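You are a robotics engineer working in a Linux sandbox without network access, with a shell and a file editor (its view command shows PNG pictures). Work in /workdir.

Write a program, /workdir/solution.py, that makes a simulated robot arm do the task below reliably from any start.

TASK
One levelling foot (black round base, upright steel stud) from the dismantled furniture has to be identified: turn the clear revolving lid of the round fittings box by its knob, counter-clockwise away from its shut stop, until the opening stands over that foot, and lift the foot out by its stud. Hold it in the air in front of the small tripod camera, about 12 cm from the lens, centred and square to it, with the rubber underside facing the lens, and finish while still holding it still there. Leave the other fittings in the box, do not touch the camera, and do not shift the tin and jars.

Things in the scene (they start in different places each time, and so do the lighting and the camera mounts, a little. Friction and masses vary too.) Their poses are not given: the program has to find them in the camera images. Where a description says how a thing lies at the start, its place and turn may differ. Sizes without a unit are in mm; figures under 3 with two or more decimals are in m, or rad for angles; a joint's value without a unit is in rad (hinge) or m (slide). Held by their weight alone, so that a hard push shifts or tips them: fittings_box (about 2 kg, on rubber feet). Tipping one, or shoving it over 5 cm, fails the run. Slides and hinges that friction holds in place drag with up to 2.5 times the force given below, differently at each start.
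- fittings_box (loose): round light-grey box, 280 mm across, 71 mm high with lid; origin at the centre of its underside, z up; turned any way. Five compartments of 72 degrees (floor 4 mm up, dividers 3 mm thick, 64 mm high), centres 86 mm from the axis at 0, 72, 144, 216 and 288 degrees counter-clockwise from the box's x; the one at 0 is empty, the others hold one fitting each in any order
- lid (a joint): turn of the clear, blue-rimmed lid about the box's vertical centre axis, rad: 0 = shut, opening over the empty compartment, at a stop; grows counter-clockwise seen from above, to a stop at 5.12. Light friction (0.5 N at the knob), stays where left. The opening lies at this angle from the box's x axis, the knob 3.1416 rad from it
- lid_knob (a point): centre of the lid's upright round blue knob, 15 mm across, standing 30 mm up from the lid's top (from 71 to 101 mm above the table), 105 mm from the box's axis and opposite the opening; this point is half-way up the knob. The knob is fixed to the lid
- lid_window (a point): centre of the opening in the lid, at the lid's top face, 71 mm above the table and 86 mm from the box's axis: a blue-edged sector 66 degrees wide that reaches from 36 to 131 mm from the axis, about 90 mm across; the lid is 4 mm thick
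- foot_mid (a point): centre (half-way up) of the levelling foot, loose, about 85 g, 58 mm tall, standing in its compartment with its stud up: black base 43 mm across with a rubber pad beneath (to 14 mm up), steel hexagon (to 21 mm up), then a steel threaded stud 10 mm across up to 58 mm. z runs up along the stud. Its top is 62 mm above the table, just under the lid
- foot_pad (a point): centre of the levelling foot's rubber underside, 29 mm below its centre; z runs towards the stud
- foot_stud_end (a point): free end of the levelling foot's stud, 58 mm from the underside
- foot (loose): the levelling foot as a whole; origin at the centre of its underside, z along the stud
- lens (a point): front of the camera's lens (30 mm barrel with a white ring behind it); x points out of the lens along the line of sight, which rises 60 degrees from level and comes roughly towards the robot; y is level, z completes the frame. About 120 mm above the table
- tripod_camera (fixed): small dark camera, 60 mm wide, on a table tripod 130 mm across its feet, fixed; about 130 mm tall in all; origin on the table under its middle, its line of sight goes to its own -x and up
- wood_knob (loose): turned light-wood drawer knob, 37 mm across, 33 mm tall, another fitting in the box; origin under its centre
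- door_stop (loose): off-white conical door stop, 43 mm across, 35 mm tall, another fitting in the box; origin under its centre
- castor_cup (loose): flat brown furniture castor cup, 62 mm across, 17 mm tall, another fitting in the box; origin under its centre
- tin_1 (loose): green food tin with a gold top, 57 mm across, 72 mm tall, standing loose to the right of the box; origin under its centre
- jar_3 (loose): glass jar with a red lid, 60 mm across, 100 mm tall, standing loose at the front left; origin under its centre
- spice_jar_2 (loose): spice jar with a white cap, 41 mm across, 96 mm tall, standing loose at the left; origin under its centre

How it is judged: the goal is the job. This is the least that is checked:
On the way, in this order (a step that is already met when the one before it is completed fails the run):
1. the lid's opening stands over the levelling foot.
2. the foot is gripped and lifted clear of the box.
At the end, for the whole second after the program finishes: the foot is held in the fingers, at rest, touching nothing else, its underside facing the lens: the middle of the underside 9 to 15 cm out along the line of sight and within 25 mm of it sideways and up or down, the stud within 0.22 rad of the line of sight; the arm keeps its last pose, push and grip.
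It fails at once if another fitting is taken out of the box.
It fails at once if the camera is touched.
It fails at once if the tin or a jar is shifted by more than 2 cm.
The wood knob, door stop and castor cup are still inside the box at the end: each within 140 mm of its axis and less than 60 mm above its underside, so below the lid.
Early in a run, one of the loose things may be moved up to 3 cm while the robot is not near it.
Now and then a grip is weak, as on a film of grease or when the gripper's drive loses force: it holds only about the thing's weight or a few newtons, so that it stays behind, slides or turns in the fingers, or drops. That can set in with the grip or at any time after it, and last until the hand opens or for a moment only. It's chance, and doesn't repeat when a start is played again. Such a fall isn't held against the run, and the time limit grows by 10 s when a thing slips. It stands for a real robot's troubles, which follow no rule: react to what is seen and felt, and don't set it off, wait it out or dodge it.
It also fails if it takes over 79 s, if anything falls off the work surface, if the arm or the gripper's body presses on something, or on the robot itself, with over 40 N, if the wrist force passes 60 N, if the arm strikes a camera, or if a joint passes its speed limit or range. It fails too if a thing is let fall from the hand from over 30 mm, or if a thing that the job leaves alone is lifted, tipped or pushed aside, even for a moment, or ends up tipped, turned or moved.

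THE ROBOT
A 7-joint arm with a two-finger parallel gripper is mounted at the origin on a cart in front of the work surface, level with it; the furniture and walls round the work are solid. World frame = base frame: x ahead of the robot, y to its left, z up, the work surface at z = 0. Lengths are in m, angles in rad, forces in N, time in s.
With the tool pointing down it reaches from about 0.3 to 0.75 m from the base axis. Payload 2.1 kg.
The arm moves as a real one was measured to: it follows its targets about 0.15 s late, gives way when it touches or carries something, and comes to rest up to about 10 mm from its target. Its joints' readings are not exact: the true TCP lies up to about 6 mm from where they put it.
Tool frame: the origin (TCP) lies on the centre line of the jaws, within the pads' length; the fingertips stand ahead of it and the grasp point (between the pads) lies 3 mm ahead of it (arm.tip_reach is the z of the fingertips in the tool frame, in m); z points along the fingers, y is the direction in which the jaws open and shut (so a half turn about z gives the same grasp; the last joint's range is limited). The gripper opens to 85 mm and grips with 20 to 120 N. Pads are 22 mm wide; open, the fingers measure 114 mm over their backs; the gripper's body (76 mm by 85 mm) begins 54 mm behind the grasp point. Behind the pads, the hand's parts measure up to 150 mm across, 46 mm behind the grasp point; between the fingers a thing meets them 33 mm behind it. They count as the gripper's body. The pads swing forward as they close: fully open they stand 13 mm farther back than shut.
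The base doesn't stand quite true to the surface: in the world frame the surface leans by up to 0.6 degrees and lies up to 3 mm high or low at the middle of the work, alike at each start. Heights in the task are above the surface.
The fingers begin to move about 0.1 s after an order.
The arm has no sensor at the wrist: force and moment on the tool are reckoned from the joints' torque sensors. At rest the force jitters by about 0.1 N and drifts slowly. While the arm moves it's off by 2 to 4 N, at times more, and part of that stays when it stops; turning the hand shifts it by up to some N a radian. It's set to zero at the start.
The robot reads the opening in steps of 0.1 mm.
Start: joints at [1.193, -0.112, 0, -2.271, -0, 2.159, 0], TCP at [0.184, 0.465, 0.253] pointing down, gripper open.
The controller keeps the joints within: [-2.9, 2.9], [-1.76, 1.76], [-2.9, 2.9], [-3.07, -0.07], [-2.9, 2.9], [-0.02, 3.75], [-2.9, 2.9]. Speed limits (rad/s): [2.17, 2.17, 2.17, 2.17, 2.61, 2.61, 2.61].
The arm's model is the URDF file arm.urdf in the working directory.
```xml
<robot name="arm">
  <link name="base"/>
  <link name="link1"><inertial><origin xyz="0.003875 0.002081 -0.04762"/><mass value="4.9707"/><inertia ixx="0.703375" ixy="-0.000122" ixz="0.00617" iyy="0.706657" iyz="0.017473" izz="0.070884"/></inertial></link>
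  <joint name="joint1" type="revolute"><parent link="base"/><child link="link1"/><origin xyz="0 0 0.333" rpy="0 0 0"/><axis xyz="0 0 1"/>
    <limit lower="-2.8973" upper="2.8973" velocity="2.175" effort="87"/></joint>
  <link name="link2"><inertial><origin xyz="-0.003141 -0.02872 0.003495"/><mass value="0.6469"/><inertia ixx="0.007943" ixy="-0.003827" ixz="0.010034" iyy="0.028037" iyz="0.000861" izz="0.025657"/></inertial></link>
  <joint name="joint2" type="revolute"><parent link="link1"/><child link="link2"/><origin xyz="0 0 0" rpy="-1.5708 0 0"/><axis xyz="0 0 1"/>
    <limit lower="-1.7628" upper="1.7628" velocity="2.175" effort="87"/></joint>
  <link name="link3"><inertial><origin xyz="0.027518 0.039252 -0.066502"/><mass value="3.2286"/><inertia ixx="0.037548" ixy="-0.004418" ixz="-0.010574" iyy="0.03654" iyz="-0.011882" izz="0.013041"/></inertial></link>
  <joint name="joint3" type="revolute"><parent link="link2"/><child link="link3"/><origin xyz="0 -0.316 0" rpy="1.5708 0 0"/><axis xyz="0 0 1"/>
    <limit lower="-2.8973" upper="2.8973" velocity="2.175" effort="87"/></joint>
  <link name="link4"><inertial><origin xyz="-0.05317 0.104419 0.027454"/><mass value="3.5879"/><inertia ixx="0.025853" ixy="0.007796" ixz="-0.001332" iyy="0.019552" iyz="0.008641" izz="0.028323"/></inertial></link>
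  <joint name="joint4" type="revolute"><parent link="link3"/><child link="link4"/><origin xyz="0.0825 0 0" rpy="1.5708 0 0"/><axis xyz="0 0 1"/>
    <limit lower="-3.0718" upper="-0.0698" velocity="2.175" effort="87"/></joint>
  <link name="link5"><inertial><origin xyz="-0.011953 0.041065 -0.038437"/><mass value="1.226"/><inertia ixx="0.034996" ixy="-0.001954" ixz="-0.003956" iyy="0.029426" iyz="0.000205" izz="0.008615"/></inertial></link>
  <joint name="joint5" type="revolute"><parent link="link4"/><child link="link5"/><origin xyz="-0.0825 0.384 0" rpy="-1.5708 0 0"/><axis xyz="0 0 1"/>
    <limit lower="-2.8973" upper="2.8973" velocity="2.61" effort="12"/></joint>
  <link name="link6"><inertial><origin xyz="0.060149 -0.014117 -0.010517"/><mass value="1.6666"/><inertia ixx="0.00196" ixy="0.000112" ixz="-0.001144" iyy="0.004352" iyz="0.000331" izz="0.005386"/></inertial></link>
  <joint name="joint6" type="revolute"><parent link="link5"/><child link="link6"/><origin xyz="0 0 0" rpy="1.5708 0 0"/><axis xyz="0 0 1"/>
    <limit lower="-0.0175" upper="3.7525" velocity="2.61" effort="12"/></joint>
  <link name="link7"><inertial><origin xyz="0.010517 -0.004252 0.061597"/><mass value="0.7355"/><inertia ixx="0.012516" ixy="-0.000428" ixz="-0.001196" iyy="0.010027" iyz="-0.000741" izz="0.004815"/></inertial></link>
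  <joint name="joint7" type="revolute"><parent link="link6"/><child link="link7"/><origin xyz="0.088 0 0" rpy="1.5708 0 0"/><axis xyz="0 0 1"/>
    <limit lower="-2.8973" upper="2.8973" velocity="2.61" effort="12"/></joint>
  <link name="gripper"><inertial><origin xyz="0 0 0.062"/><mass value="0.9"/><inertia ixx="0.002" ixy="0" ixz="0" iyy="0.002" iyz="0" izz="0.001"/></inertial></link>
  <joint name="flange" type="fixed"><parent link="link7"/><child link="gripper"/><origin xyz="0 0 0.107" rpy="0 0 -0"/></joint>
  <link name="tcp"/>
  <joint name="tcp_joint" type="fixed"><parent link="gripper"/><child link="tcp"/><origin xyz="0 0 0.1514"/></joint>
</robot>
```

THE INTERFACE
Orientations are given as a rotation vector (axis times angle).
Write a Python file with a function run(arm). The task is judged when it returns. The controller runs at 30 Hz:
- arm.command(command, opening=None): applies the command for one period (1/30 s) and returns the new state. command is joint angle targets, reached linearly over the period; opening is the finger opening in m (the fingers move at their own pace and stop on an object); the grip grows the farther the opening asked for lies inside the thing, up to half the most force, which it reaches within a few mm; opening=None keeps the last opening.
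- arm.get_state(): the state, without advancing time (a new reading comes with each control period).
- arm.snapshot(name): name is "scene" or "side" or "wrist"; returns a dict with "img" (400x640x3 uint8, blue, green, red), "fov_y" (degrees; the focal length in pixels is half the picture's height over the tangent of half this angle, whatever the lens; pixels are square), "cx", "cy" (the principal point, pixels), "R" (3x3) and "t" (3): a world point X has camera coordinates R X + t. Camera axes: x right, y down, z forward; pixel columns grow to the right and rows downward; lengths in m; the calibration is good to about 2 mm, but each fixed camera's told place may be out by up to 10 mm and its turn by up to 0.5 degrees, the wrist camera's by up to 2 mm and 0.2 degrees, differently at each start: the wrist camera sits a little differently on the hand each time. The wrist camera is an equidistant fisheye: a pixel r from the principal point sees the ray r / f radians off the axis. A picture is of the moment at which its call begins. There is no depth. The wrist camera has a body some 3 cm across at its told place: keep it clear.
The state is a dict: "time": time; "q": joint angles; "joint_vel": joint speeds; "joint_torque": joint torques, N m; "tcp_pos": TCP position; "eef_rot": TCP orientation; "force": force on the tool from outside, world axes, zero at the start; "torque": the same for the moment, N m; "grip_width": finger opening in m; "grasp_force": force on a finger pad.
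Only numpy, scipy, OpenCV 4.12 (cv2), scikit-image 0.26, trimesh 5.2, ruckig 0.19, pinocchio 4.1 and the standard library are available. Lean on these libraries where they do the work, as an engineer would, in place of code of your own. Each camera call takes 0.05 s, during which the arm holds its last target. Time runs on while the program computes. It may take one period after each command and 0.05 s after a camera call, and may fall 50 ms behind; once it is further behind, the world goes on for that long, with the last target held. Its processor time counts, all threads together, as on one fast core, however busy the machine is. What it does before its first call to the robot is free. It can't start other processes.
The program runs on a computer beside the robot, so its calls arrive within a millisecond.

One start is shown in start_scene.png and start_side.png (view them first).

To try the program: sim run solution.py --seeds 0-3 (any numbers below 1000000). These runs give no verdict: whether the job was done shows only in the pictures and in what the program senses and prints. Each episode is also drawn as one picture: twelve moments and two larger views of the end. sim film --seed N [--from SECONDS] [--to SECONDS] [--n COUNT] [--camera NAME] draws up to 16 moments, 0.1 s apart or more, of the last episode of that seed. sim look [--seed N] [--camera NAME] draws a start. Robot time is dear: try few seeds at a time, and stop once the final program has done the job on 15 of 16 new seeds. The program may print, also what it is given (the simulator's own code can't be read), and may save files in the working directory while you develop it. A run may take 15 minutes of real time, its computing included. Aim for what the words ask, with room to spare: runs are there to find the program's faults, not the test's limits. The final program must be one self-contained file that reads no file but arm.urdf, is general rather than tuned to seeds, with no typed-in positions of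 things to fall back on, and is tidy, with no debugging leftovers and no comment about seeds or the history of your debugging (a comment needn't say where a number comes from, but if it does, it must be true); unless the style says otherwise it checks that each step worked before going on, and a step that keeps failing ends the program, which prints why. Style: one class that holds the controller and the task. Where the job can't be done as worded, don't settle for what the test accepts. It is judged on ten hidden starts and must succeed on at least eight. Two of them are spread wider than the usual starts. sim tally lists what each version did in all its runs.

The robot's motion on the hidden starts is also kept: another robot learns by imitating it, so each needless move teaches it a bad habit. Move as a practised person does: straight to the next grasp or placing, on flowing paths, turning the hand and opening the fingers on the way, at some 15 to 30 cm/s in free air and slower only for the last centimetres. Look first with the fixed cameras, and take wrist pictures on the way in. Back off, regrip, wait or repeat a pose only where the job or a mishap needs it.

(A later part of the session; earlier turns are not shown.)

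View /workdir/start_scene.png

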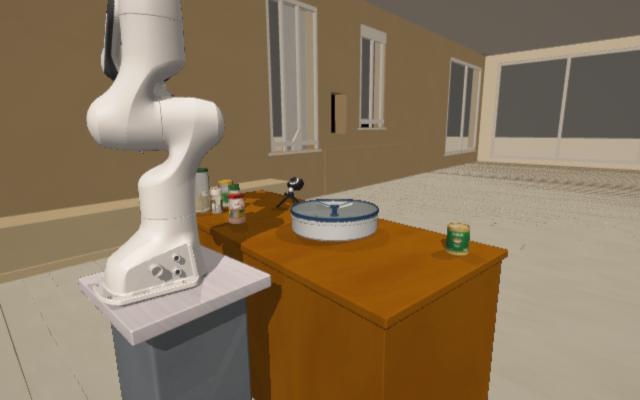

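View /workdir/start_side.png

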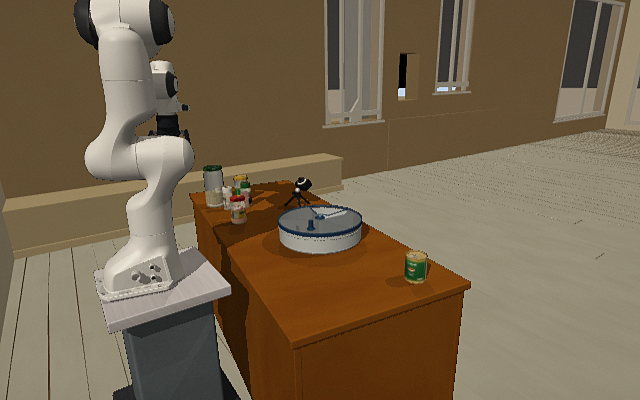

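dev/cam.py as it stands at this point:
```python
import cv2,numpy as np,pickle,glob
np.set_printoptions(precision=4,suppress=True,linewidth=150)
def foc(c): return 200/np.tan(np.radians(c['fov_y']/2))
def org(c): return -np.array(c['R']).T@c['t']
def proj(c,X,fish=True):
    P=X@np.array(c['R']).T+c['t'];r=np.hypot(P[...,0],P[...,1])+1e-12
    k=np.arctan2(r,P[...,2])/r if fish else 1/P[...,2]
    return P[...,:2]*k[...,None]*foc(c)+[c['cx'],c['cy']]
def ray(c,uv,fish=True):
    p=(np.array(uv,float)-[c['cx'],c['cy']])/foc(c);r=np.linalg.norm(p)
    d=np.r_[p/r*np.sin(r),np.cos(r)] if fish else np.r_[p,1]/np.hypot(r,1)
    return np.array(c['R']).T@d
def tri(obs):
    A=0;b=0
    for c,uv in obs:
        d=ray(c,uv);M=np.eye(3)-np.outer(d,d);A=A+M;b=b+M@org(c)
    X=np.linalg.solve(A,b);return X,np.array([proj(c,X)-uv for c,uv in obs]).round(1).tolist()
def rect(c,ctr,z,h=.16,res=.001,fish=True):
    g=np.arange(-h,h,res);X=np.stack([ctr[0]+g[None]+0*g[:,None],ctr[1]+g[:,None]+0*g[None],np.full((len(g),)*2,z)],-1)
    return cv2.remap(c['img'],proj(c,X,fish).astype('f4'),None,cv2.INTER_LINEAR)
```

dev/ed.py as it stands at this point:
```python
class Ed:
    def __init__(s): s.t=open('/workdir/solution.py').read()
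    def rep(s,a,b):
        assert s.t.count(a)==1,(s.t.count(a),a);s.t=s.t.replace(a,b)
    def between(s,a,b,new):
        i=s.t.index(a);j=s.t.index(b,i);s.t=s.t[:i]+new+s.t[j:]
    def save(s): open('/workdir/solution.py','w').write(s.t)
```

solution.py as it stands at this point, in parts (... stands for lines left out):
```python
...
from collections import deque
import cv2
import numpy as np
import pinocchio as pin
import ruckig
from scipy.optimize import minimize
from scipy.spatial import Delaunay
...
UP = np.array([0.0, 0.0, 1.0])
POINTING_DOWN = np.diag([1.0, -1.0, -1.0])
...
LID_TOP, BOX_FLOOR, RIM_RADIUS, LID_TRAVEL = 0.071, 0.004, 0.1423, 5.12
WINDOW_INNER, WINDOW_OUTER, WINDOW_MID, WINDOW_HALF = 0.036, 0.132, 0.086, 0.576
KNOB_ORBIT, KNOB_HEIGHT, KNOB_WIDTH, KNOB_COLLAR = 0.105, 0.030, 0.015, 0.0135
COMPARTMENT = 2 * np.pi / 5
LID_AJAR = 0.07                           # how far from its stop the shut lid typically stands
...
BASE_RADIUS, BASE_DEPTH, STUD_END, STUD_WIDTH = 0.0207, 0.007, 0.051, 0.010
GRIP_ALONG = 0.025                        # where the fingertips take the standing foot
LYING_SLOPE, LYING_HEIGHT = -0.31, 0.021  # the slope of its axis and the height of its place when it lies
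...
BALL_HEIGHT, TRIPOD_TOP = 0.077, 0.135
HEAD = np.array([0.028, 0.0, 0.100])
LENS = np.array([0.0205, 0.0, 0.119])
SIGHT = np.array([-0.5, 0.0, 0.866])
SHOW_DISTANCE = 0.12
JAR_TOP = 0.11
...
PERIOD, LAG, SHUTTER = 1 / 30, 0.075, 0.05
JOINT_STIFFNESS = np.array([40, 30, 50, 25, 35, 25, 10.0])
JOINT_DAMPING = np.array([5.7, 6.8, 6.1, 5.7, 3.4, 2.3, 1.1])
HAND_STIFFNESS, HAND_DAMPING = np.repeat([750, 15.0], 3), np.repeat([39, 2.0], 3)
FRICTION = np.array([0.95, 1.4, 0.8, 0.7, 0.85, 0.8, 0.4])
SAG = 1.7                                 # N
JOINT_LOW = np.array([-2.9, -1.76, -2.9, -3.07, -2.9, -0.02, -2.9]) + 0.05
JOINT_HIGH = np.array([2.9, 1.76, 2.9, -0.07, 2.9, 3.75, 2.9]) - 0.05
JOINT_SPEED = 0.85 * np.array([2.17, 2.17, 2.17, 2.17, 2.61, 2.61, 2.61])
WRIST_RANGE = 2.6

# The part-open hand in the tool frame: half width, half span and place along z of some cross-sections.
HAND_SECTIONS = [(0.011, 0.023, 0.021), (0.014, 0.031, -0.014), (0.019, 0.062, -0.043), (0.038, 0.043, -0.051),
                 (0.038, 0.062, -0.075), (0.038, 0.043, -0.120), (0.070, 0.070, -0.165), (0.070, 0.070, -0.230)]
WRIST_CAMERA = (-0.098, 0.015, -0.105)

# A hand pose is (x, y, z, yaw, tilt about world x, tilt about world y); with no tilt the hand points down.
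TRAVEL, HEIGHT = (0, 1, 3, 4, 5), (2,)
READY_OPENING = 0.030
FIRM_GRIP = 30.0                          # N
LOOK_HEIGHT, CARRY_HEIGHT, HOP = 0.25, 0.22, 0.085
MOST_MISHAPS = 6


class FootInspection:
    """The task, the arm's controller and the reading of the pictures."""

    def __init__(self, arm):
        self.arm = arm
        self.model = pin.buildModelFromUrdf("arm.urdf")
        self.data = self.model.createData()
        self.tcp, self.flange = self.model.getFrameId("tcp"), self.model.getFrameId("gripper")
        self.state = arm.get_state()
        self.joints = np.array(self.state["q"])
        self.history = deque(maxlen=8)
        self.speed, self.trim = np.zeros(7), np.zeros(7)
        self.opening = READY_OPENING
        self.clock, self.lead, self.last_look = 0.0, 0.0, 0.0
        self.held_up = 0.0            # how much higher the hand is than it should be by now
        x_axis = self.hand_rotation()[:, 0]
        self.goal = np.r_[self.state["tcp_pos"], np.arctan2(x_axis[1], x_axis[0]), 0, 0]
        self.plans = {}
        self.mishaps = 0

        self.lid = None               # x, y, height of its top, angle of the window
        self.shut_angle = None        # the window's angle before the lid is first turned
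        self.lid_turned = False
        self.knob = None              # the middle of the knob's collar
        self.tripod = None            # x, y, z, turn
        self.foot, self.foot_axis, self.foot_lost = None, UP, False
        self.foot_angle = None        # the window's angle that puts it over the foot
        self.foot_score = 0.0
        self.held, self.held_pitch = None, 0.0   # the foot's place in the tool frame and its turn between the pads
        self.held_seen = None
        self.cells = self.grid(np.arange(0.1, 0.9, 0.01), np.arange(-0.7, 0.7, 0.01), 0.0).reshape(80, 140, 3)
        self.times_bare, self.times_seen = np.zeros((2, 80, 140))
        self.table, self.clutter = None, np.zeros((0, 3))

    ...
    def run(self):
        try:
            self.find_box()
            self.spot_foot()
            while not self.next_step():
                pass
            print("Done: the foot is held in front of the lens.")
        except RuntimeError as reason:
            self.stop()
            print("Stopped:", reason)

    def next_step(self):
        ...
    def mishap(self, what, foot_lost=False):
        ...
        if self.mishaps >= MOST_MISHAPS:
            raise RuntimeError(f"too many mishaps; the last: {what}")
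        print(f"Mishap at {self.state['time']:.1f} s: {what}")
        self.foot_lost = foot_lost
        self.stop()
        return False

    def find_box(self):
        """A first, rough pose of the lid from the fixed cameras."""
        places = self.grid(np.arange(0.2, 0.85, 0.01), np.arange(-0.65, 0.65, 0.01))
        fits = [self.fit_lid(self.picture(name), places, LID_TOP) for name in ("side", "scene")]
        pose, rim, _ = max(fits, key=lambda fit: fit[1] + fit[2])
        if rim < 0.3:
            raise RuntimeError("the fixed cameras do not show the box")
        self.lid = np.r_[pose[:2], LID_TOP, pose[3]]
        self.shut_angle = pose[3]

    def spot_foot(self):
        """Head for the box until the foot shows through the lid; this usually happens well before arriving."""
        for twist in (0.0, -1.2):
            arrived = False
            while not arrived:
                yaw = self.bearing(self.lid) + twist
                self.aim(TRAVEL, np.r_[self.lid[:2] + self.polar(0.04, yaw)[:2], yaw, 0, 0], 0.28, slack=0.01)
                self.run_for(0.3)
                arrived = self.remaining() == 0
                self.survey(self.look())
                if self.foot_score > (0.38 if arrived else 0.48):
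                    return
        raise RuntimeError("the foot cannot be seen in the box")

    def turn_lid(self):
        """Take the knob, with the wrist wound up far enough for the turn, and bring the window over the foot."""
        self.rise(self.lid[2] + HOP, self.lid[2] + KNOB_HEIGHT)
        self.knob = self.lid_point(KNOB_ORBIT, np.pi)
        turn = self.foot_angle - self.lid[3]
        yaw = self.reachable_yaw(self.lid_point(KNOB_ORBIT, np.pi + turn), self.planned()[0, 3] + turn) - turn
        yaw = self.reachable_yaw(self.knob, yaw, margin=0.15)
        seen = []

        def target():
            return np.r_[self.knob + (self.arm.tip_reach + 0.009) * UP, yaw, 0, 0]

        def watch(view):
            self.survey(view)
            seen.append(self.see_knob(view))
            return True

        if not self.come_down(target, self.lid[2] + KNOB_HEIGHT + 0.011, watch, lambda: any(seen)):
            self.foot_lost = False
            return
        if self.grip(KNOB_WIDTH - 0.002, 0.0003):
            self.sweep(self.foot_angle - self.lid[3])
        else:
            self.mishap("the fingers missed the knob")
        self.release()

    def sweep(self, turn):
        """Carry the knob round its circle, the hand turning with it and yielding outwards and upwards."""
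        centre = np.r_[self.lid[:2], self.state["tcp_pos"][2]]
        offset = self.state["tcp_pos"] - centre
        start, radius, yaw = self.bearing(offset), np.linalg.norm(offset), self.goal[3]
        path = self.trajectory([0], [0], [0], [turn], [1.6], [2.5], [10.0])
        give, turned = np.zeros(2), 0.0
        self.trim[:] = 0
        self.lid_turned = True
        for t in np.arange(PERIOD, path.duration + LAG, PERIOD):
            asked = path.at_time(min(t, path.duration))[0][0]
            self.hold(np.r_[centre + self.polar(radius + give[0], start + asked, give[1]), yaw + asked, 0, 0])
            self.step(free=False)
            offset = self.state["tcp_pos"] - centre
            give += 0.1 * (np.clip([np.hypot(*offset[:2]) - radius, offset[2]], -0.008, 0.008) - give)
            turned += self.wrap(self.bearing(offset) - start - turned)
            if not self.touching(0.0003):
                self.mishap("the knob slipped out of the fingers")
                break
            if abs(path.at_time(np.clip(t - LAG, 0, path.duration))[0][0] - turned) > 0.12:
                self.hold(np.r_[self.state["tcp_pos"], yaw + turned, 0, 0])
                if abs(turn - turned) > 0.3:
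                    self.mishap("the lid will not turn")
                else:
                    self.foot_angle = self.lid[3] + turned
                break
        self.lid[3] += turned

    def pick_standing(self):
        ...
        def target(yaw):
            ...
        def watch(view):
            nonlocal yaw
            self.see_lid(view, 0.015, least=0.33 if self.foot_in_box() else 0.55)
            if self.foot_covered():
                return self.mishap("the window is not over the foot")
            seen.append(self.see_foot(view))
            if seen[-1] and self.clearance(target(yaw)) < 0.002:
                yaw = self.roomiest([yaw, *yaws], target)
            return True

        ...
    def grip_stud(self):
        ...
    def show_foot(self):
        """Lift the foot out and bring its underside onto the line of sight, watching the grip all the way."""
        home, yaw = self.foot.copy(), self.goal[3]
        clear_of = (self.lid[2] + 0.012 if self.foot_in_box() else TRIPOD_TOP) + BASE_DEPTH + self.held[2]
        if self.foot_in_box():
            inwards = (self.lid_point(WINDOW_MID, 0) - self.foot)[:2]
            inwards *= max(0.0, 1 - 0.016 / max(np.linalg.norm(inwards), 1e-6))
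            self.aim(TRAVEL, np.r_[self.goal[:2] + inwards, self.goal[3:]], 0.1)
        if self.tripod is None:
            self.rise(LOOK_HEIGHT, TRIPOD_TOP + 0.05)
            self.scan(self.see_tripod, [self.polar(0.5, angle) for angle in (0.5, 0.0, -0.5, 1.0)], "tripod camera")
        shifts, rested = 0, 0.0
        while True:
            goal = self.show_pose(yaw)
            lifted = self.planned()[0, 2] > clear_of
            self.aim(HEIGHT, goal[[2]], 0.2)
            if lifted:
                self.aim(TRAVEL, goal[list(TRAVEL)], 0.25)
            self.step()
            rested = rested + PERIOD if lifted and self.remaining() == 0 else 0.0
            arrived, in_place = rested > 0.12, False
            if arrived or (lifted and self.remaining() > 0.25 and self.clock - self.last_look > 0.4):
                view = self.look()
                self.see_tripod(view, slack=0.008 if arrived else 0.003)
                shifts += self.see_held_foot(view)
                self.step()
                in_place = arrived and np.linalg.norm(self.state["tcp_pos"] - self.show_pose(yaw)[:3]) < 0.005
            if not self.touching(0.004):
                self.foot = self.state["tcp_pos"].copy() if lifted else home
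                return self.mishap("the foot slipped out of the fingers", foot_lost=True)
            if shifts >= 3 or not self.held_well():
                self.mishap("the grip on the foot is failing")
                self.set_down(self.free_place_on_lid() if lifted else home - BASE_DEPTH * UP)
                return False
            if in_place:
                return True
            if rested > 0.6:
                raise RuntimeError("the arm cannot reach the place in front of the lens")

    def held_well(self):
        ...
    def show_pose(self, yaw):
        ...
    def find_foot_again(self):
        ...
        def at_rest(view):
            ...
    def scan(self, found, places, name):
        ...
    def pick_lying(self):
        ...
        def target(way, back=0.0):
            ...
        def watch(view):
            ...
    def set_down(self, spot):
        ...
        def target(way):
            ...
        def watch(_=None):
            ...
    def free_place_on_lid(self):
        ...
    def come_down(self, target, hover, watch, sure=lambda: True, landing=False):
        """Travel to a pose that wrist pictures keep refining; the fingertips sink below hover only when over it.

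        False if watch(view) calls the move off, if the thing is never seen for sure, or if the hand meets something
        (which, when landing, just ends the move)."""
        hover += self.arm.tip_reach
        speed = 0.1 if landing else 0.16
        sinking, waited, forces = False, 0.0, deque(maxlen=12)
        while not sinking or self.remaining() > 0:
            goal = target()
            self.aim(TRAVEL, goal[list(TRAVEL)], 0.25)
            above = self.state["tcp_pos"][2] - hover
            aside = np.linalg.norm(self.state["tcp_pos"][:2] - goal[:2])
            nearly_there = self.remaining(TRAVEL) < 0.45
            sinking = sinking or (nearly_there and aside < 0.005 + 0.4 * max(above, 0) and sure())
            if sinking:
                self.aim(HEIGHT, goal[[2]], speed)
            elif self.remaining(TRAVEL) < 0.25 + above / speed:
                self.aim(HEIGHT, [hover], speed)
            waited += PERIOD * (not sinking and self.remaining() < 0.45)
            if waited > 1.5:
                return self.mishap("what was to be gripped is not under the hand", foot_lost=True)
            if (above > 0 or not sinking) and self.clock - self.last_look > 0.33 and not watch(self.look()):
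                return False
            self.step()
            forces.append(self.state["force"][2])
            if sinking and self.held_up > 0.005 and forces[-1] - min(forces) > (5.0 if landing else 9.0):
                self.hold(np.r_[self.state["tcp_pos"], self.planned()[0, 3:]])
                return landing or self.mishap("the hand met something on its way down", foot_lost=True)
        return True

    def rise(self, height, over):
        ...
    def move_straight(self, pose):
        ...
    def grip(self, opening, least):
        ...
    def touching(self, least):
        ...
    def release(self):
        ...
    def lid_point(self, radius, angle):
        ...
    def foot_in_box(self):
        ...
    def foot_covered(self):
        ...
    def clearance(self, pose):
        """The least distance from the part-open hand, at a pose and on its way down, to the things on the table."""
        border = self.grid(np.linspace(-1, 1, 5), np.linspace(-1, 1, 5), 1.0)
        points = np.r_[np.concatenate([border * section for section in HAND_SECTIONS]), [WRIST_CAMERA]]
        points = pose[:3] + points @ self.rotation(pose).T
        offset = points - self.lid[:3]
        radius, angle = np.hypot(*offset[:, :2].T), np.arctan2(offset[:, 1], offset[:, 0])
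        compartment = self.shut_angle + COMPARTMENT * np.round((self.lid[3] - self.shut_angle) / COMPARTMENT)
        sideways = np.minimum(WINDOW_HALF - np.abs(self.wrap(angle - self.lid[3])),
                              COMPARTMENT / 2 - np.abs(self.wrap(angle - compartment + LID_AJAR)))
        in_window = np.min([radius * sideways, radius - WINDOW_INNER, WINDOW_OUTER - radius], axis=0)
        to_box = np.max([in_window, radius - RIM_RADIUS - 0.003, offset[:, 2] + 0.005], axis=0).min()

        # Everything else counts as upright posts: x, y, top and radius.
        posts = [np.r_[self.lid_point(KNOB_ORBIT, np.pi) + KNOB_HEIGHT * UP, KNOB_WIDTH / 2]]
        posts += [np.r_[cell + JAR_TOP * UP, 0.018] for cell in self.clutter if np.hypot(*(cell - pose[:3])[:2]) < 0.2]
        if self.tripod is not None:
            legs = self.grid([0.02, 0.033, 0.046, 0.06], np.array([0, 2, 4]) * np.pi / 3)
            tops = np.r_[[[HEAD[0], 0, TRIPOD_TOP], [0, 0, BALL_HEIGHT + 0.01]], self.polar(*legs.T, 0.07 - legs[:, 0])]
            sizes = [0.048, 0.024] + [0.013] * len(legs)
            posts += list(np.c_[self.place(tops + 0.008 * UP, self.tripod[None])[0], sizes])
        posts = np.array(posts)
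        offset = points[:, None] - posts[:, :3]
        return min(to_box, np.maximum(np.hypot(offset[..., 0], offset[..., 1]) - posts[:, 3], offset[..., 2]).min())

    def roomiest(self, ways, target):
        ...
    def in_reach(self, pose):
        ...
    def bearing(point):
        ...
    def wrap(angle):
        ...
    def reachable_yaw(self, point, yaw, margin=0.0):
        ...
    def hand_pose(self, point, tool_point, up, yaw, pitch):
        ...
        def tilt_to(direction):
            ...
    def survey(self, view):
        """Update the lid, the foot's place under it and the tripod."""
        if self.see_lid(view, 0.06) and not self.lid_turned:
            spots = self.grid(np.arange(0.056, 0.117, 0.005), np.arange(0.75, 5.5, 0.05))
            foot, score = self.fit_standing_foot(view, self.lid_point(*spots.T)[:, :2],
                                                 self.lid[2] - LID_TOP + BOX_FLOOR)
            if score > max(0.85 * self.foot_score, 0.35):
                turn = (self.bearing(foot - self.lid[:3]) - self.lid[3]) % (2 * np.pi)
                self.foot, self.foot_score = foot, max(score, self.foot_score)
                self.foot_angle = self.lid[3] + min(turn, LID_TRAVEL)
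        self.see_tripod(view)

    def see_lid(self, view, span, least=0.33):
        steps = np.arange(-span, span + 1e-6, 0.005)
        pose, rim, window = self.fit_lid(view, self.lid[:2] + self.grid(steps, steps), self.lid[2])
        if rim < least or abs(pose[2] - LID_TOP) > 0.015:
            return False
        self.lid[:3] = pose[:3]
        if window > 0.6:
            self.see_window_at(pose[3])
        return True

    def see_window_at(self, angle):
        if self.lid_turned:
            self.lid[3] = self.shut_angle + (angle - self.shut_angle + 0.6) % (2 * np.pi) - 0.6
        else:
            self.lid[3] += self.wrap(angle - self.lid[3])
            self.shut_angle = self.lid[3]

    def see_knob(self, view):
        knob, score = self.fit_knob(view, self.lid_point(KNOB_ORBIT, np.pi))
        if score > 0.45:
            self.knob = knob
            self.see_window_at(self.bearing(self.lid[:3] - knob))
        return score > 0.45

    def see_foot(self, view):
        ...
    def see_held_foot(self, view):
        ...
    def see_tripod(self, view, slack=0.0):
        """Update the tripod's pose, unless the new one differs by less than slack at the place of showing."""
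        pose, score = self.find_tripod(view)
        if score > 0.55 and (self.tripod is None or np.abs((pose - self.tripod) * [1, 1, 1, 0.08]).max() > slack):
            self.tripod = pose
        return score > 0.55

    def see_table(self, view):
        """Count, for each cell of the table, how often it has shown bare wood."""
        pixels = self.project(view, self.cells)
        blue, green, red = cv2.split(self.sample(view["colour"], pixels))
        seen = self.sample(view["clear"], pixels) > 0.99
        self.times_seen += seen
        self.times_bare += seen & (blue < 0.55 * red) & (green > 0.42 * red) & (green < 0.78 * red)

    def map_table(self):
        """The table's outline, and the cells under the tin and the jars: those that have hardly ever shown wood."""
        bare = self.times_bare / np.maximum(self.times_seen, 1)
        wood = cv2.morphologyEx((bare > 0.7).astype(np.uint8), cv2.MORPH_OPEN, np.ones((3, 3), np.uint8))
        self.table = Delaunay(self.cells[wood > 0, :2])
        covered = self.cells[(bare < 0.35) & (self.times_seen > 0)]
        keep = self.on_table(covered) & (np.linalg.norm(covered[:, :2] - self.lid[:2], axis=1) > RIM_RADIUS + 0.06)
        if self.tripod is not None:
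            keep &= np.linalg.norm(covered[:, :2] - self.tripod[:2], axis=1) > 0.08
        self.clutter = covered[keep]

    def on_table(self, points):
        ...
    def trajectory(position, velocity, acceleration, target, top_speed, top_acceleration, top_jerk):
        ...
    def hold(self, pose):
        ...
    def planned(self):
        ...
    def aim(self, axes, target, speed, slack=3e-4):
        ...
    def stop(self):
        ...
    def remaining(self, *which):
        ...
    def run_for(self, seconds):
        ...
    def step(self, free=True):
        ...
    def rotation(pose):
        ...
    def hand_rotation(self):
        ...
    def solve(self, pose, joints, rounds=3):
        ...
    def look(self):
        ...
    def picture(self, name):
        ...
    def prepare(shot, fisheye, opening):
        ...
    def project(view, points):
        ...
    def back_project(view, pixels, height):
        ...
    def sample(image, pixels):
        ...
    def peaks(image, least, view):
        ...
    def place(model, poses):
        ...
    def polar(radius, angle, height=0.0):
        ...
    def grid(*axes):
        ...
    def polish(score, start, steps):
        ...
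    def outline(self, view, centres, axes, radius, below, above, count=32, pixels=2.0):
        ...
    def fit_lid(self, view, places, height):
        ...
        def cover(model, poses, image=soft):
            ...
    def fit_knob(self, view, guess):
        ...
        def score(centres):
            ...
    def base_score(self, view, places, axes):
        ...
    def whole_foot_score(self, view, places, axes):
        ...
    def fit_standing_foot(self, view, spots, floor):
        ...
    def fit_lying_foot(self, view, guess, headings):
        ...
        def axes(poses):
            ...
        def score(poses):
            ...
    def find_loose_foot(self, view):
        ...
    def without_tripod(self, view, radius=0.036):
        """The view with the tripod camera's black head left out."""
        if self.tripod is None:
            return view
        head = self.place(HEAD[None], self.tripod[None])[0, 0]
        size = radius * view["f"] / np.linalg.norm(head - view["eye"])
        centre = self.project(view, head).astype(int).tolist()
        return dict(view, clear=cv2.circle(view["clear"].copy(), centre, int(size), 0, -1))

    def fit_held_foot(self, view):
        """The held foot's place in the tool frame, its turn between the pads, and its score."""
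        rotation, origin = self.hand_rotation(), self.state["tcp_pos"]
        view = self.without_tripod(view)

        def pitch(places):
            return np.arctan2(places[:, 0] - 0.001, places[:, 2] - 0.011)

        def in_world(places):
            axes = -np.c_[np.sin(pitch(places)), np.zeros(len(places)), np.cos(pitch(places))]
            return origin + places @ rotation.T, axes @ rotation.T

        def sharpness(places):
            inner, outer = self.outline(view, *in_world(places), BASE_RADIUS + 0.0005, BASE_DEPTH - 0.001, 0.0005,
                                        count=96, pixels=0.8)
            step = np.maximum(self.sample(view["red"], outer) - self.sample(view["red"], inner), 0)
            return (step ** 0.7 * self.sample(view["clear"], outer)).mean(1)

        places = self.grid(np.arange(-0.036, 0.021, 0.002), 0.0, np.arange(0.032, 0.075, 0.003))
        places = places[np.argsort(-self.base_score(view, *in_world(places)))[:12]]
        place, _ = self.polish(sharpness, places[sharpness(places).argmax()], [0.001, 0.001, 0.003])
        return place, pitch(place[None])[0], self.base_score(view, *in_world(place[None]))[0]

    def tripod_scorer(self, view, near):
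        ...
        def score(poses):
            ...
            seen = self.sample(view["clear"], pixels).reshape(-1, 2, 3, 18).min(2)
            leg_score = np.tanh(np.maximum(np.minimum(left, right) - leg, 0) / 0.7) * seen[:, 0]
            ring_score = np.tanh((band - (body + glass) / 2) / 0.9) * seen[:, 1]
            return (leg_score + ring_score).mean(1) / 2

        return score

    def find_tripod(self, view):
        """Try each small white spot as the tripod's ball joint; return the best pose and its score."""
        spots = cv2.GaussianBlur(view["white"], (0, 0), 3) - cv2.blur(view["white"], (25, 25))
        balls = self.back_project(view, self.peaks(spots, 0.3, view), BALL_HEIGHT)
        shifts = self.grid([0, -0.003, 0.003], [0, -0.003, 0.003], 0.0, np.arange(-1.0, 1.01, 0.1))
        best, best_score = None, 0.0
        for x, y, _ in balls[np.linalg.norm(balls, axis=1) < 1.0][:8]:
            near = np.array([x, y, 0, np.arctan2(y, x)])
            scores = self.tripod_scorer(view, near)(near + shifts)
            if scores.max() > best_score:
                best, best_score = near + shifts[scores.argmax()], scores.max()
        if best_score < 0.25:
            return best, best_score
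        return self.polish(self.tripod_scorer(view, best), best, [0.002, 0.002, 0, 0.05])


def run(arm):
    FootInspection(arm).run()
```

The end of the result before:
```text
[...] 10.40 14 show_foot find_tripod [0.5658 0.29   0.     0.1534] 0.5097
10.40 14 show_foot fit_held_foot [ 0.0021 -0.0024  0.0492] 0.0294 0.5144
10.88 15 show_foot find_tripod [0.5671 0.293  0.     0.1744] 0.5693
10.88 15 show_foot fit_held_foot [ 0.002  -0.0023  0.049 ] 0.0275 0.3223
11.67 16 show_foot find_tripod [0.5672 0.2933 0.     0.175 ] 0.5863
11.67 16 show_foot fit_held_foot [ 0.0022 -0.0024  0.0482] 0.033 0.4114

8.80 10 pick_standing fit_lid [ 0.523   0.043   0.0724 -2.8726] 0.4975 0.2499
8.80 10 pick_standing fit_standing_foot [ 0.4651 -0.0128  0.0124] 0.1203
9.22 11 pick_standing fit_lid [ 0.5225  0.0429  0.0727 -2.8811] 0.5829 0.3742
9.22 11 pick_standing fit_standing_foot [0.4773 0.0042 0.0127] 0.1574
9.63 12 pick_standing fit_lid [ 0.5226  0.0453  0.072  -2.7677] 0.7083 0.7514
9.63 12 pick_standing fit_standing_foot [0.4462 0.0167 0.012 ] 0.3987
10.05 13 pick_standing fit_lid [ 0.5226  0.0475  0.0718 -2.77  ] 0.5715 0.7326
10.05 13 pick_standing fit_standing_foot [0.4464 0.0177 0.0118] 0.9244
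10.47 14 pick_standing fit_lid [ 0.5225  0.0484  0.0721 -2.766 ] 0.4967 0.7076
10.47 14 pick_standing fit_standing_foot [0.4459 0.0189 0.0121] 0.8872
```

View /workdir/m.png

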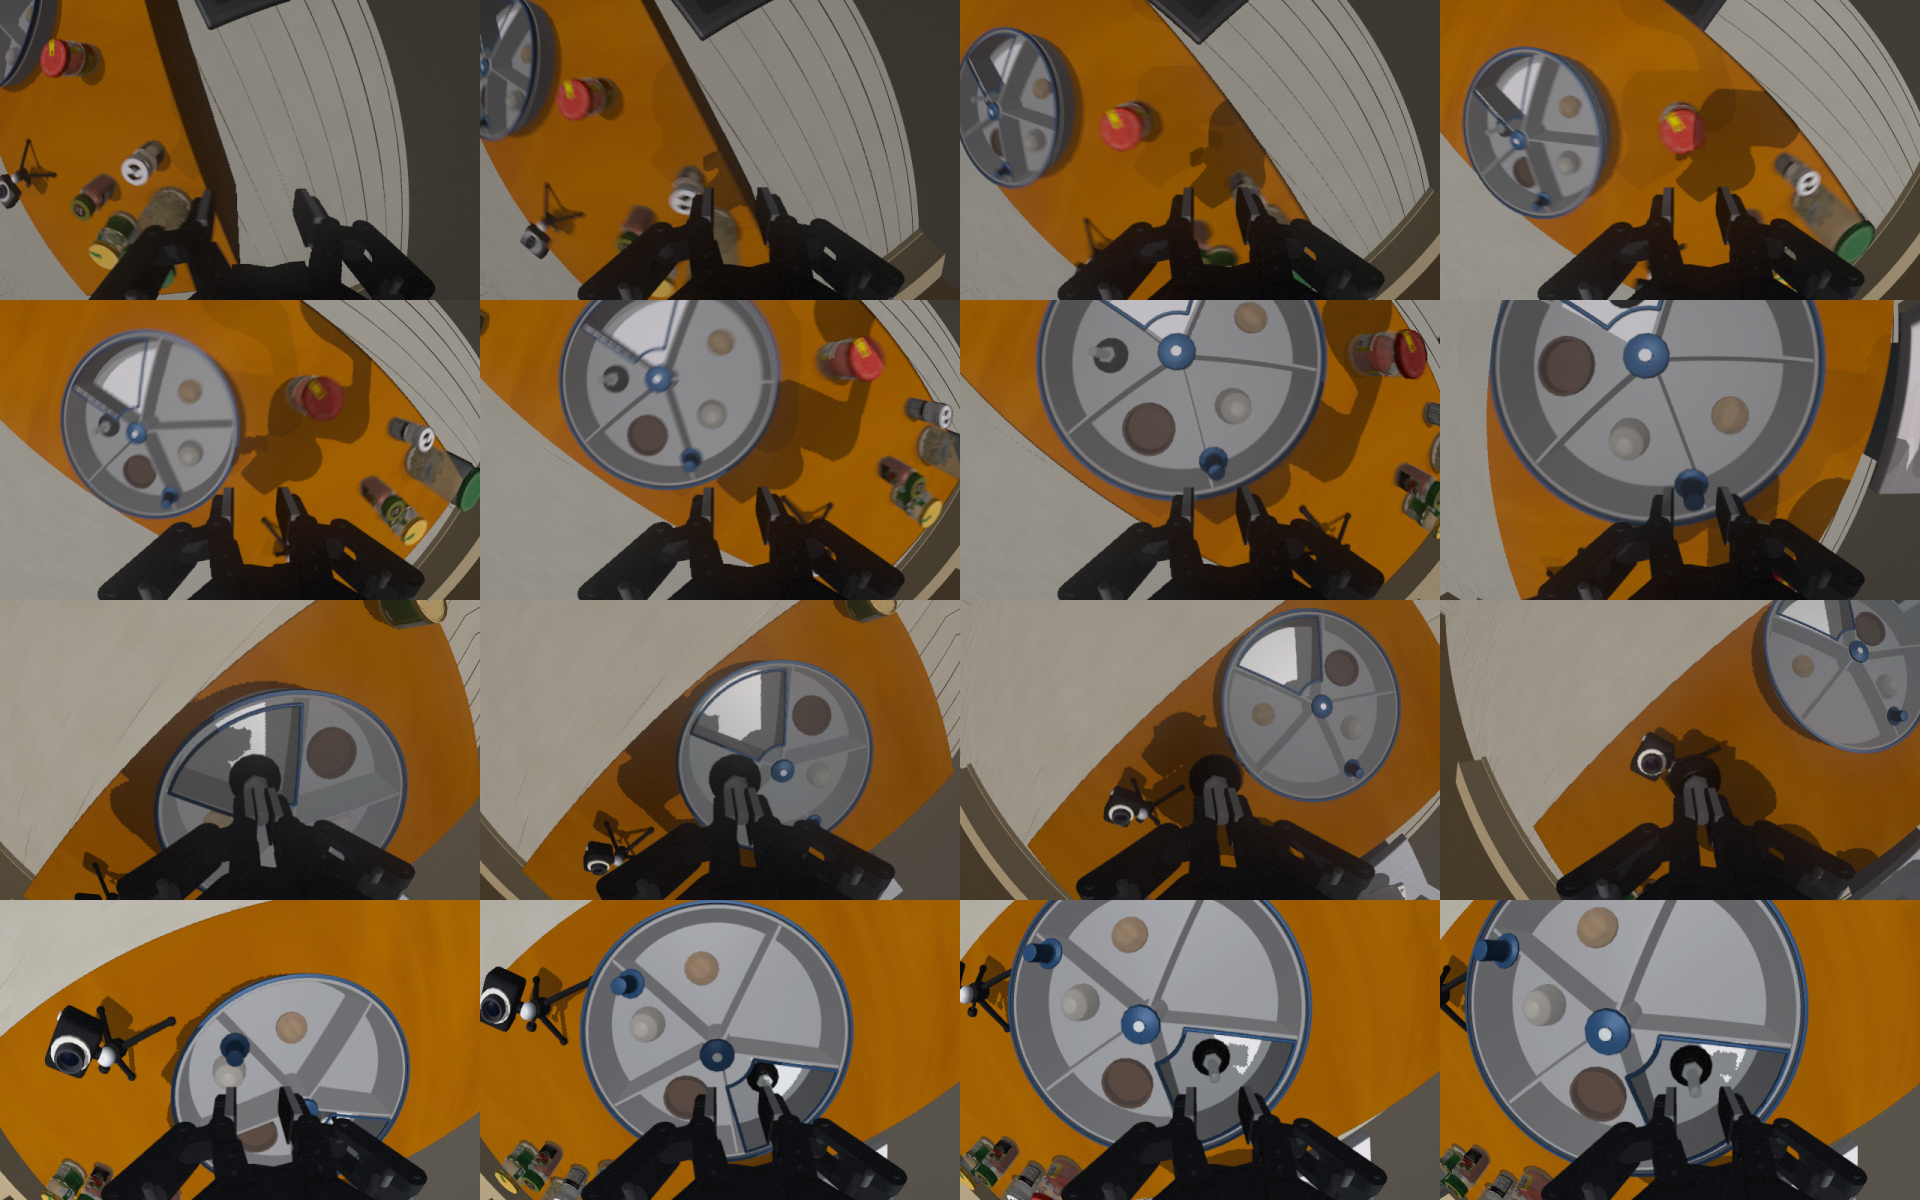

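```bash
cd /workdir; cat > dev/t13.py <<'E'
import sys,time;sys.path.insert(0,'.')
from cam import *
import solution as S
T=S.FootInspection.__new__(S.FootInspection);done=set();ims=[]
for f in sorted(glob.glob('data/run*')):
    L,W,log=pickle.load(open(f,'rb'));key=round(W[0][3]['t'][0],5)
    if key in done: continue
    done.add(key);true=[o[0] for t,i,tag,n,o in log if n=='find_tripod' and o[1]>.55][-1];out=[]
    for k in(0,1):
        v=T.prepare(W[k][3],False,0);z=log[k][4][0][2]-.071
        # dark-head search
        t0=time.time()
        val=np.log(v['colour'].max(2)+10);dark=cv2.blur(val,(31,31))-val
        P=T.grid(np.arange(.3,.85,.005),np.arange(-.6,.7,.005),z+.1).reshape(110,260,3);px=T.project(v,P)
        neutral=np.clip(1-(v['colour'].max(2)-v['colour'].min(2))/(v['colour'].max(2)+30)*2.5,0,1)
        sc=T.sample(cv2.GaussianBlur(np.clip(dark,0,1)*neutral,(0,0),4),px);j=np.unravel_index(sc.argmax(),sc.shape);p=P[j]
        sc2=np.where(np.linalg.norm(px-px[j],axis=2)>22,sc,0).max()
        head=T.place(S.HEAD[None],true[None])[0,0]
        out+=[((p-head)[:2]*1000).round(),'%.2f %.2f'%(sc.max(),sc2)]
    print(f[-8:],true,*out)
E
python dev/t13.py
```

```text
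1959.pkl [0.5877 0.2943 0.0057 0.638 ] [5. 4.] 0.41 0.16 [20.  4.] 0.19 0.15
9266.pkl [0.6549 0.3288 0.     0.4169] [ 15. -10.] 0.46 0.18 [30. 15.] 0.37 0.14
9639.pkl [0.6193 0.2208 0.     0.4027] [10.  3.] 0.35 0.23 [10.  8.] 0.21 0.20
2167.pkl [0.5846 0.3135 0.     0.3874] [  9. -14.] 0.44 0.23 [-26. -34.] 0.39 0.16
2307.pkl [0.5869 0.1567 0.     0.3986] [ 7. -8.] 0.47 0.15 [ -8. -18.] 0.40 0.12
1952.pkl [0.6271 0.2083 0.     0.2875] [6. 4.] 0.48 0.29 [  1. -11.] 0.39 0.20
0458.pkl [0.6276 0.2927 0.     0.2118] [15.  1.] 0.45 0.16 [-5. -9.] 0.25 0.15
4221.pkl [0.6459 0.2294 0.     0.377 ] [-2.  5.] 0.35 0.27 [-197. -490.] 0.24 0.20
5500.pkl [0.6605 0.2386 0.     0.3578] [ 13. -13.] 0.29 0.23 [-207. -438.] 0.21 0.18
2754.pkl [0.6792 0.1404 0.     0.2879] [19. 22.] 0.26 0.18 [24.  2.] 0.20 0.14
2267.pkl [0.5672 0.2933 0.     0.175 ] [10.  7.] 0.46 0.19 [ -5. -18.] 0.44 0.11
2762.pkl [0.6665 0.1915 0.     0.2731] [12. 11.] 0.34 0.16 [-3. -9.] 0.42 0.11
7211.pkl [0.6688 0.2087 0.     0.4717] [1. 9.] 0.44 0.26 [-244. -716.] 0.26 0.16
4596.pkl [0.6339 0.1683 0.     0.2442] [ -1. -10.] 0.51 0.15 [34. 30.] 0.20 0.15
0666.pkl [0.6385 0.3395 0.     0.3228] [10.  7.] 0.46 0.22 [20. -3.] 0.37 0.14
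```

```bash
cd /workdir; PYTHONPATH=dev python - <<'E'
from ed import Ed
e=Ed()
e.rep("            self.find_box()\n","            self.first_look()\n")
e.between("    def find_box","    def spot_foot",'''    def first_look(self):
        """Rough poses of the lid and the tripod from the fixed cameras."""
        views = [self.picture(name) for name in ("side", "scene")]
        fits = [self.fit_lid(view, self.cells.reshape(-1, 3)[:, :2], LID_TOP) for view in views]
        pose, rim, _ = max(fits, key=lambda fit: fit[1] + fit[2])
        if rim < 0.3:
            raise RuntimeError("the fixed cameras do not show the box")
        self.lid, self.shut_angle = np.r_[pose[:2], LID_TOP, pose[3]], pose[3]

        # The lid's apparent height tells by how much each camera's view of the table is out.
        dark = sum(self.head_score(view, self.cells + (HEAD[2] + np.clip(fit[0][2] - LID_TOP, -0.02, 0.02)) * UP)
                   for view, fit in zip(views, fits))
        dark *= (np.linalg.norm(self.cells[..., :2] - pose[:2], axis=2) > RIM_RADIUS + 0.03) & (self.cells[..., 0] > 0.3)
        head = self.cells.reshape(-1, 3)[dark.argmax()]
        self.tripod = np.r_[head - self.polar(HEAD[0], self.bearing(head)), self.bearing(head)]

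''')
e.rep("        self.tripod = None            # x, y, z, turn\n","        self.tripod = None            # x, y, z, turn\n        self.tripod_seen = False      # by the wrist camera\n")
e.between("        self.knob = self.lid_point(KNOB_ORBIT, np.pi)\n        turn =","        if not self.come_down(target, self.lid[2] + KNOB",'''        self.knob, seen = self.lid_point(KNOB_ORBIT, np.pi), []
        twist = self.planned()[0, 3] - self.bearing(self.planned()[0])

        def target():
            turn = self.foot_angle - self.lid[3]
            yaw = self.reachable_yaw(self.lid_point(KNOB_ORBIT, np.pi + turn), self.bearing(self.knob) + twist + turn)
            yaw = self.reachable_yaw(self.knob, yaw - turn, margin=0.15)
            return np.r_[self.knob + (self.arm.tip_reach + 0.009) * UP, yaw, 0, 0]

        def watch(view):
            self.survey(view)
            seen.append(self.see_knob(view))
            if not any(seen):
                self.knob = self.lid_point(KNOB_ORBIT, np.pi)
            return True

''')
e.rep("""        path = self.trajectory([0], [0], [0], [turn], [1.6], [2.5], [10.0])
""","""        # Near the base the first joint swings fast against the hand's turn, and the last joint has to make up for it.
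        rate = min(1.6, 2.0 * (1 - KNOB_ORBIT / np.hypot(*centre[:2])))
        path = self.trajectory([0], [0], [0], [turn], [rate], [2.5], [10.0])
""")
e.rep("JOINT_SPEED = 0.85","JOINT_SPEED = 0.8")
e.between("        if self.tripod is None:\n            self.rise(LOOK_HEIGHT","        shifts, rested","")
e.rep("""            if in_place:
                return True
""","""            if in_place and self.tripod_seen:
                return True
            if in_place:
                self.scan(self.see_tripod, self.polar(0.5, np.array([0.5, 0.0, -0.5, 1.0])), "tripod camera")
""")
e.rep("""            seen.append(self.see_foot(view))
""","""            self.see_tripod(view)
            seen.append(self.see_foot(view))
""")
e.rep("while not sinking or self.remaining() > 0:","while not sinking or self.remaining() > (0.0 if landing else FINGER_DELAY):")
e.rep("READY_OPENING = 0.030\n","READY_OPENING = 0.030\nFINGER_DELAY = 0.15                       # s; the order to close is given this long before the hand arrives\n")
e.rep("""        self.lid[:3] = pose[:3]
""","""        if self.foot is not None and self.foot_in_box():
            self.foot = self.foot + pose[:3] - self.lid[:3]
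        self.lid[:3] = pose[:3]
""")
e.rep("""                turn = (self.bearing(foot - self.lid[:3]) - self.lid[3]) % (2 * np.pi)
                self.foot, self.foot_score = foot, max(score, self.foot_score)
                self.foot_angle = self.lid[3] + min(turn, LID_TRAVEL)
""","""                self.foot, self.foot_score = foot, max(score, self.foot_score)
                self.choose_foot_angle()
""")
e.rep("""            self.shut_angle = self.lid[3]

""","""            self.shut_angle = self.lid[3]
            if self.foot is not None:
                self.choose_foot_angle()

    def choose_foot_angle(self):
        turn = (self.bearing(self.foot - self.lid[:3]) - self.shut_angle) % (2 * np.pi)
        self.foot_angle = self.shut_angle + min(turn, LID_TRAVEL)

""")
e.between("        pose, score = self.find_tripod(view)","    def see_table",'''        pose, score = self.find_tripod(view)
        if score < (0.35 if np.linalg.norm((pose - self.tripod)[:2]) < 0.05 else 0.56):
            return False
        if not self.tripod_seen or np.abs((pose - self.tripod) * [1, 1, 1, 0.08]).max() > slack:
            self.tripod, self.tripod_seen = pose, True
        return True

''')
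e.between("    def find_tripod","def run(arm)",'''    def find_tripod(self, view):
        """Search about the tripod's last pose, and try each small white spot as its ball joint; pose and score."""
        spots = cv2.GaussianBlur(view["white"], (0, 0), 3) - cv2.blur(view["white"], (25, 25))
        balls = self.back_project(view, self.peaks(spots, 0.3, view), BALL_HEIGHT)
        wide, close = np.arange(-0.021, 0.0211, 0.003), [-0.003, 0, 0.003]
        any_turn = self.grid(close, close, 0.0, np.arange(-1.0, 1.01, 0.1))
        searches = [(self.tripod, self.grid(wide, wide, 0.0, [-0.1, 0, 0.1]))]
        searches += [(np.array([*ball[:2], 0, self.bearing(ball)]), any_turn)
                     for ball in balls[np.linalg.norm(balls, axis=1) < 1.0][:8]]
        best, best_score = self.tripod, 0.0
        for near, shifts in searches:
            scores = self.tripod_scorer(view, near)(near + shifts)
            if scores.max() > best_score:
                best, best_score = near + shifts[scores.argmax()], scores.max()
        if best_score < 0.25:
            return best, best_score
        return self.polish(self.tripod_scorer(view, best), best, [0.002, 0.002, 0, 0.05])

    def head_score(self, view, points):
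        """How much each point, as a fixed camera sees it, lies in a blob that is colourless and dark."""
        blue, green, red = cv2.split(view["colour"])
        most, least = cv2.max(blue, cv2.max(green, red)), cv2.min(blue, cv2.min(green, red))
        value = cv2.log(most + 10)
        dark = np.clip(cv2.blur(value, (31, 31)) - value, 0, 1) * np.clip(1 - 2.5 * (most - least) / (most + 30), 0, 1)
        return self.sample(cv2.GaussianBlur(dark, (0, 0), 4), self.project(view, points))


''')
e.rep('''        if self.tripod is None:
            return view
''','')
e.between("        if self.tripod is not None:\n            legs","        posts = np.array(posts)",'''        legs = self.grid([0.02, 0.033, 0.046, 0.06], np.array([0, 2, 4]) * np.pi / 3)
        tops = np.r_[[[HEAD[0], 0, TRIPOD_TOP], [0, 0, BALL_HEIGHT + 0.01]], self.polar(*legs.T, 0.07 - legs[:, 0])]
        posts += list(np.c_[self.place(tops + 0.008 * UP, self.tripod[None])[0], [0.048, 0.024] + [0.013] * len(legs)])
''')
e.rep("""        if self.tripod is not None:
            keep &=""","        keep &=")
e.rep("np.arange(0.032, 0.075, 0.003)","np.arange(0.032, 0.072, 0.003)")
e.save()
E
cat > dev/t14.py <<'E'
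import sys,time;sys.path.insert(0,'.')
from cam import *
import solution as S
done=set()
for f in sorted(glob.glob('data/run*'))[::-1]:
    L,W,log=pickle.load(open(f,'rb'));key=round(W[0][3]['t'][0],5)
    if key in done: continue
    done.add(key);true=[o[0] for t,i,tag,n,o in log if n=='find_tripod' and o[1]>.55][-1]
    class A:
        get_state=lambda s:W[0][2];snapshot=lambda s,n:W[n=='scene'][3]
    T=S.FootInspection(A());t0=time.time();T.first_look();out=['%.2fs'%(time.time()-t0),((T.tripod-true)[:2]*1000).round()];tt=0
    for tag,n,s,c in W[2:-3][:24]:
        v=T.prepare(c,True,s['grip_width']);t0=time.time();p,sc=T.find_tripod(v);tt=max(tt,time.time()-t0)
        out.append('%.2f:%d/%d'%(sc,1000*np.linalg.norm((p-true)[:2]),100*(p-true)[3]) if T.see_tripod(v) else '(%.2f)'%sc)
    print(f[-8:-4],*out,'%.3f'%tt)
E
OMP_NUM_THREADS=1 python dev/t14.py
```

```text
0666 0.10s [  7. -12.] 0.48:20/-1 (0.34) (0.10) (0.14) (0.09) (0.12) (0.12) (0.18) (0.27) (0.11) (0.18) 0.71:3/-1 0.60:6/0 0.63:4/1 0.69:0/0 0.016
4596 0.10s [-1. -5.] (0.22) 0.61:19/-1 0.69:15/-5 (0.15) (0.09) (0.07) 0.68:6/-1 0.67:10/-1 (0.05) 0.46:9/-2 0.68:12/-2 0.71:14/-6 (0.09) (0.08) (0.15) 0.52:7/-5 0.44:2/0 0.58:0/0 0.56:0/0 0.016
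7211 0.07s [-5.  3.] (0.19) 0.76:19/0 0.69:13/-2 (0.36) (0.20) 0.90:7/-4 0.90:3/-3 0.50:0/-4 0.79:3/-2 0.78:3/-3 0.79:4/1 0.40:3/-4 (0.34) (0.24) (0.24) (0.27) (0.24) 0.38:4/-4 0.91:2/-1 0.81:0/0 0.67:0/0 0.017
2762 0.07s [-4. -9.] (0.21) 0.62:18/0 0.66:15/-1 (0.10) (0.09) 0.64:6/0 0.82:6/-3 0.43:10/-2 0.63:13/-2 0.79:6/-3 0.81:4/-4 0.81:3/-3 0.65:0/-2 0.66:0/-2 0.66:0/0 0.016
2267 0.07s [  8. -15.] 0.63:16/-1 0.61:15/-4 (0.13) (0.16) (0.06) (0.28) 0.49:20/-5 0.65:19/-4 0.52:13/-3 (0.18) (0.21) 0.55:8/-3 0.51:3/-2 0.57:0/0 0.59:0/0 0.018
2754 0.07s [13.  4.] (0.15) 0.44:22/0 0.73:16/-3 (0.21) (0.10) (0.15) 0.80:8/-3 (0.16) (0.30) 0.49:20/-2 0.69:14/0 0.75:10/-1 0.75:9/0 0.82:8/0 0.68:2/-1 0.80:0/0 0.017
9718 0.07s [13. -8.] 0.44:20/0 0.72:17/-3 0.71:13/-2 (0.16) (0.08) 0.42:3/2 0.81:5/-1 (0.28) 0.48:4/-1 0.80:3/-1 0.77:7/0 0.69:13/-4 0.70:10/-3 0.77:7/-1 0.76:2/0 0.63:0/0 0.67:0/0 0.017
8925 0.07s [-2. -9.] 0.43:22/0 0.70:18/0 0.72:14/-1 (0.12) (0.16) (0.12) (0.15) (0.23) (0.20) (0.19) (0.11) (0.13) (0.13) (0.28) (0.09) 0.83:2/0 0.87:0/0 0.017
5055 0.07s [12. -3.] 0.46:24/0 0.74:21/-5 0.70:18/-3 (0.19) (0.19) 0.81:13/-1 0.82:11/-1 (0.16) (0.18) 0.71:5/-1 0.75:4/-4 0.73:1/0 0.38:1/-1 0.38:1/0 0.77:0/0 0.80:2/0 0.79:2/-1 0.80:2/-1 0.016
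7424 0.07s [ 1. -2.] 0.47:16/0 0.75:12/-4 0.71:9/-2 (0.12) (0.11) (0.17) 0.77:12/0 0.71:16/-2 0.48:18/-2 0.76:20/-2 0.61:20/-2 (0.11) (0.11) (0.15) 0.53:12/-2 0.69:3/0 0.70:4/0 0.71:4/0 0.71:4/0 0.69:9/0 (0.14) (0.15) (0.19) (0.18) 0.017
5510 0.07s [21.  0.] 0.38:28/5 0.64:26/1 (0.20) (0.12) (0.10) (0.16) 0.77:5/5 (0.04) (0.06) (0.16) (0.37) (0.17) 0.67:5/3 0.81:0/0 0.77:6/4 0.79:6/5 0.82:5/2 0.85:6/4 0.57:10/4 0.42:10/0 0.47:7/1 0.47:7/1 0.47:7/1 (0.29) 0.018
6571 0.07s [  4. -14.] 0.73:22/-3 0.68:20/-2 (0.15) (0.10) (0.11) (0.16) 0.76:10/-1 0.45:14/-3 (0.05) (0.22) (0.24) (0.27) (0.06) (0.06) (0.19) 0.51:13/0 0.62:6/0 0.76:0/0 0.81:3/0 0.82:3/0 0.82:3/0 0.86:3/1 0.81:1/0 0.75:2/-2 0.017
7018 0.07s [ 6. -4.] 0.45:15/-6 0.72:14/-3 0.76:12/-4 (0.15) (0.11) (0.05) 0.68:7/-2 0.81:11/-1 0.48:13/-3 (0.24) 0.74:19/-4 0.73:20/-4 (0.21) (0.39) (0.09) (0.19) (0.20) 0.57:15/-5 0.57:15/-4 0.41:17/-5 (0.19) (0.15) (0.34) (0.16) 0.018
1640 0.08s [20. -1.] 0.54:20/1 0.71:16/-3 (0.16) (0.15) (0.11) (0.10) (0.13) (0.20) (0.02) (0.09) (0.15) (0.15) (0.14) (0.16) (0.17) (0.15) (0.14) (0.16) (0.15) (0.14) (0.14) (0.07) (0.32) 0.63:2/0 0.016
1959 0.07s [7. 3.] 0.65:22/1 0.73:20/0 0.48:14/-3 (0.09) (0.11) (0.16) 0.83:5/0 (0.15) (0.09) (0.03) (0.03) (0.16) (0.07) (0.40) (0.24) (0.34) (0.15) (0.19) 0.44:6/-2 0.73:2/0 0.87:2/1 0.83:3/0 0.017
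```

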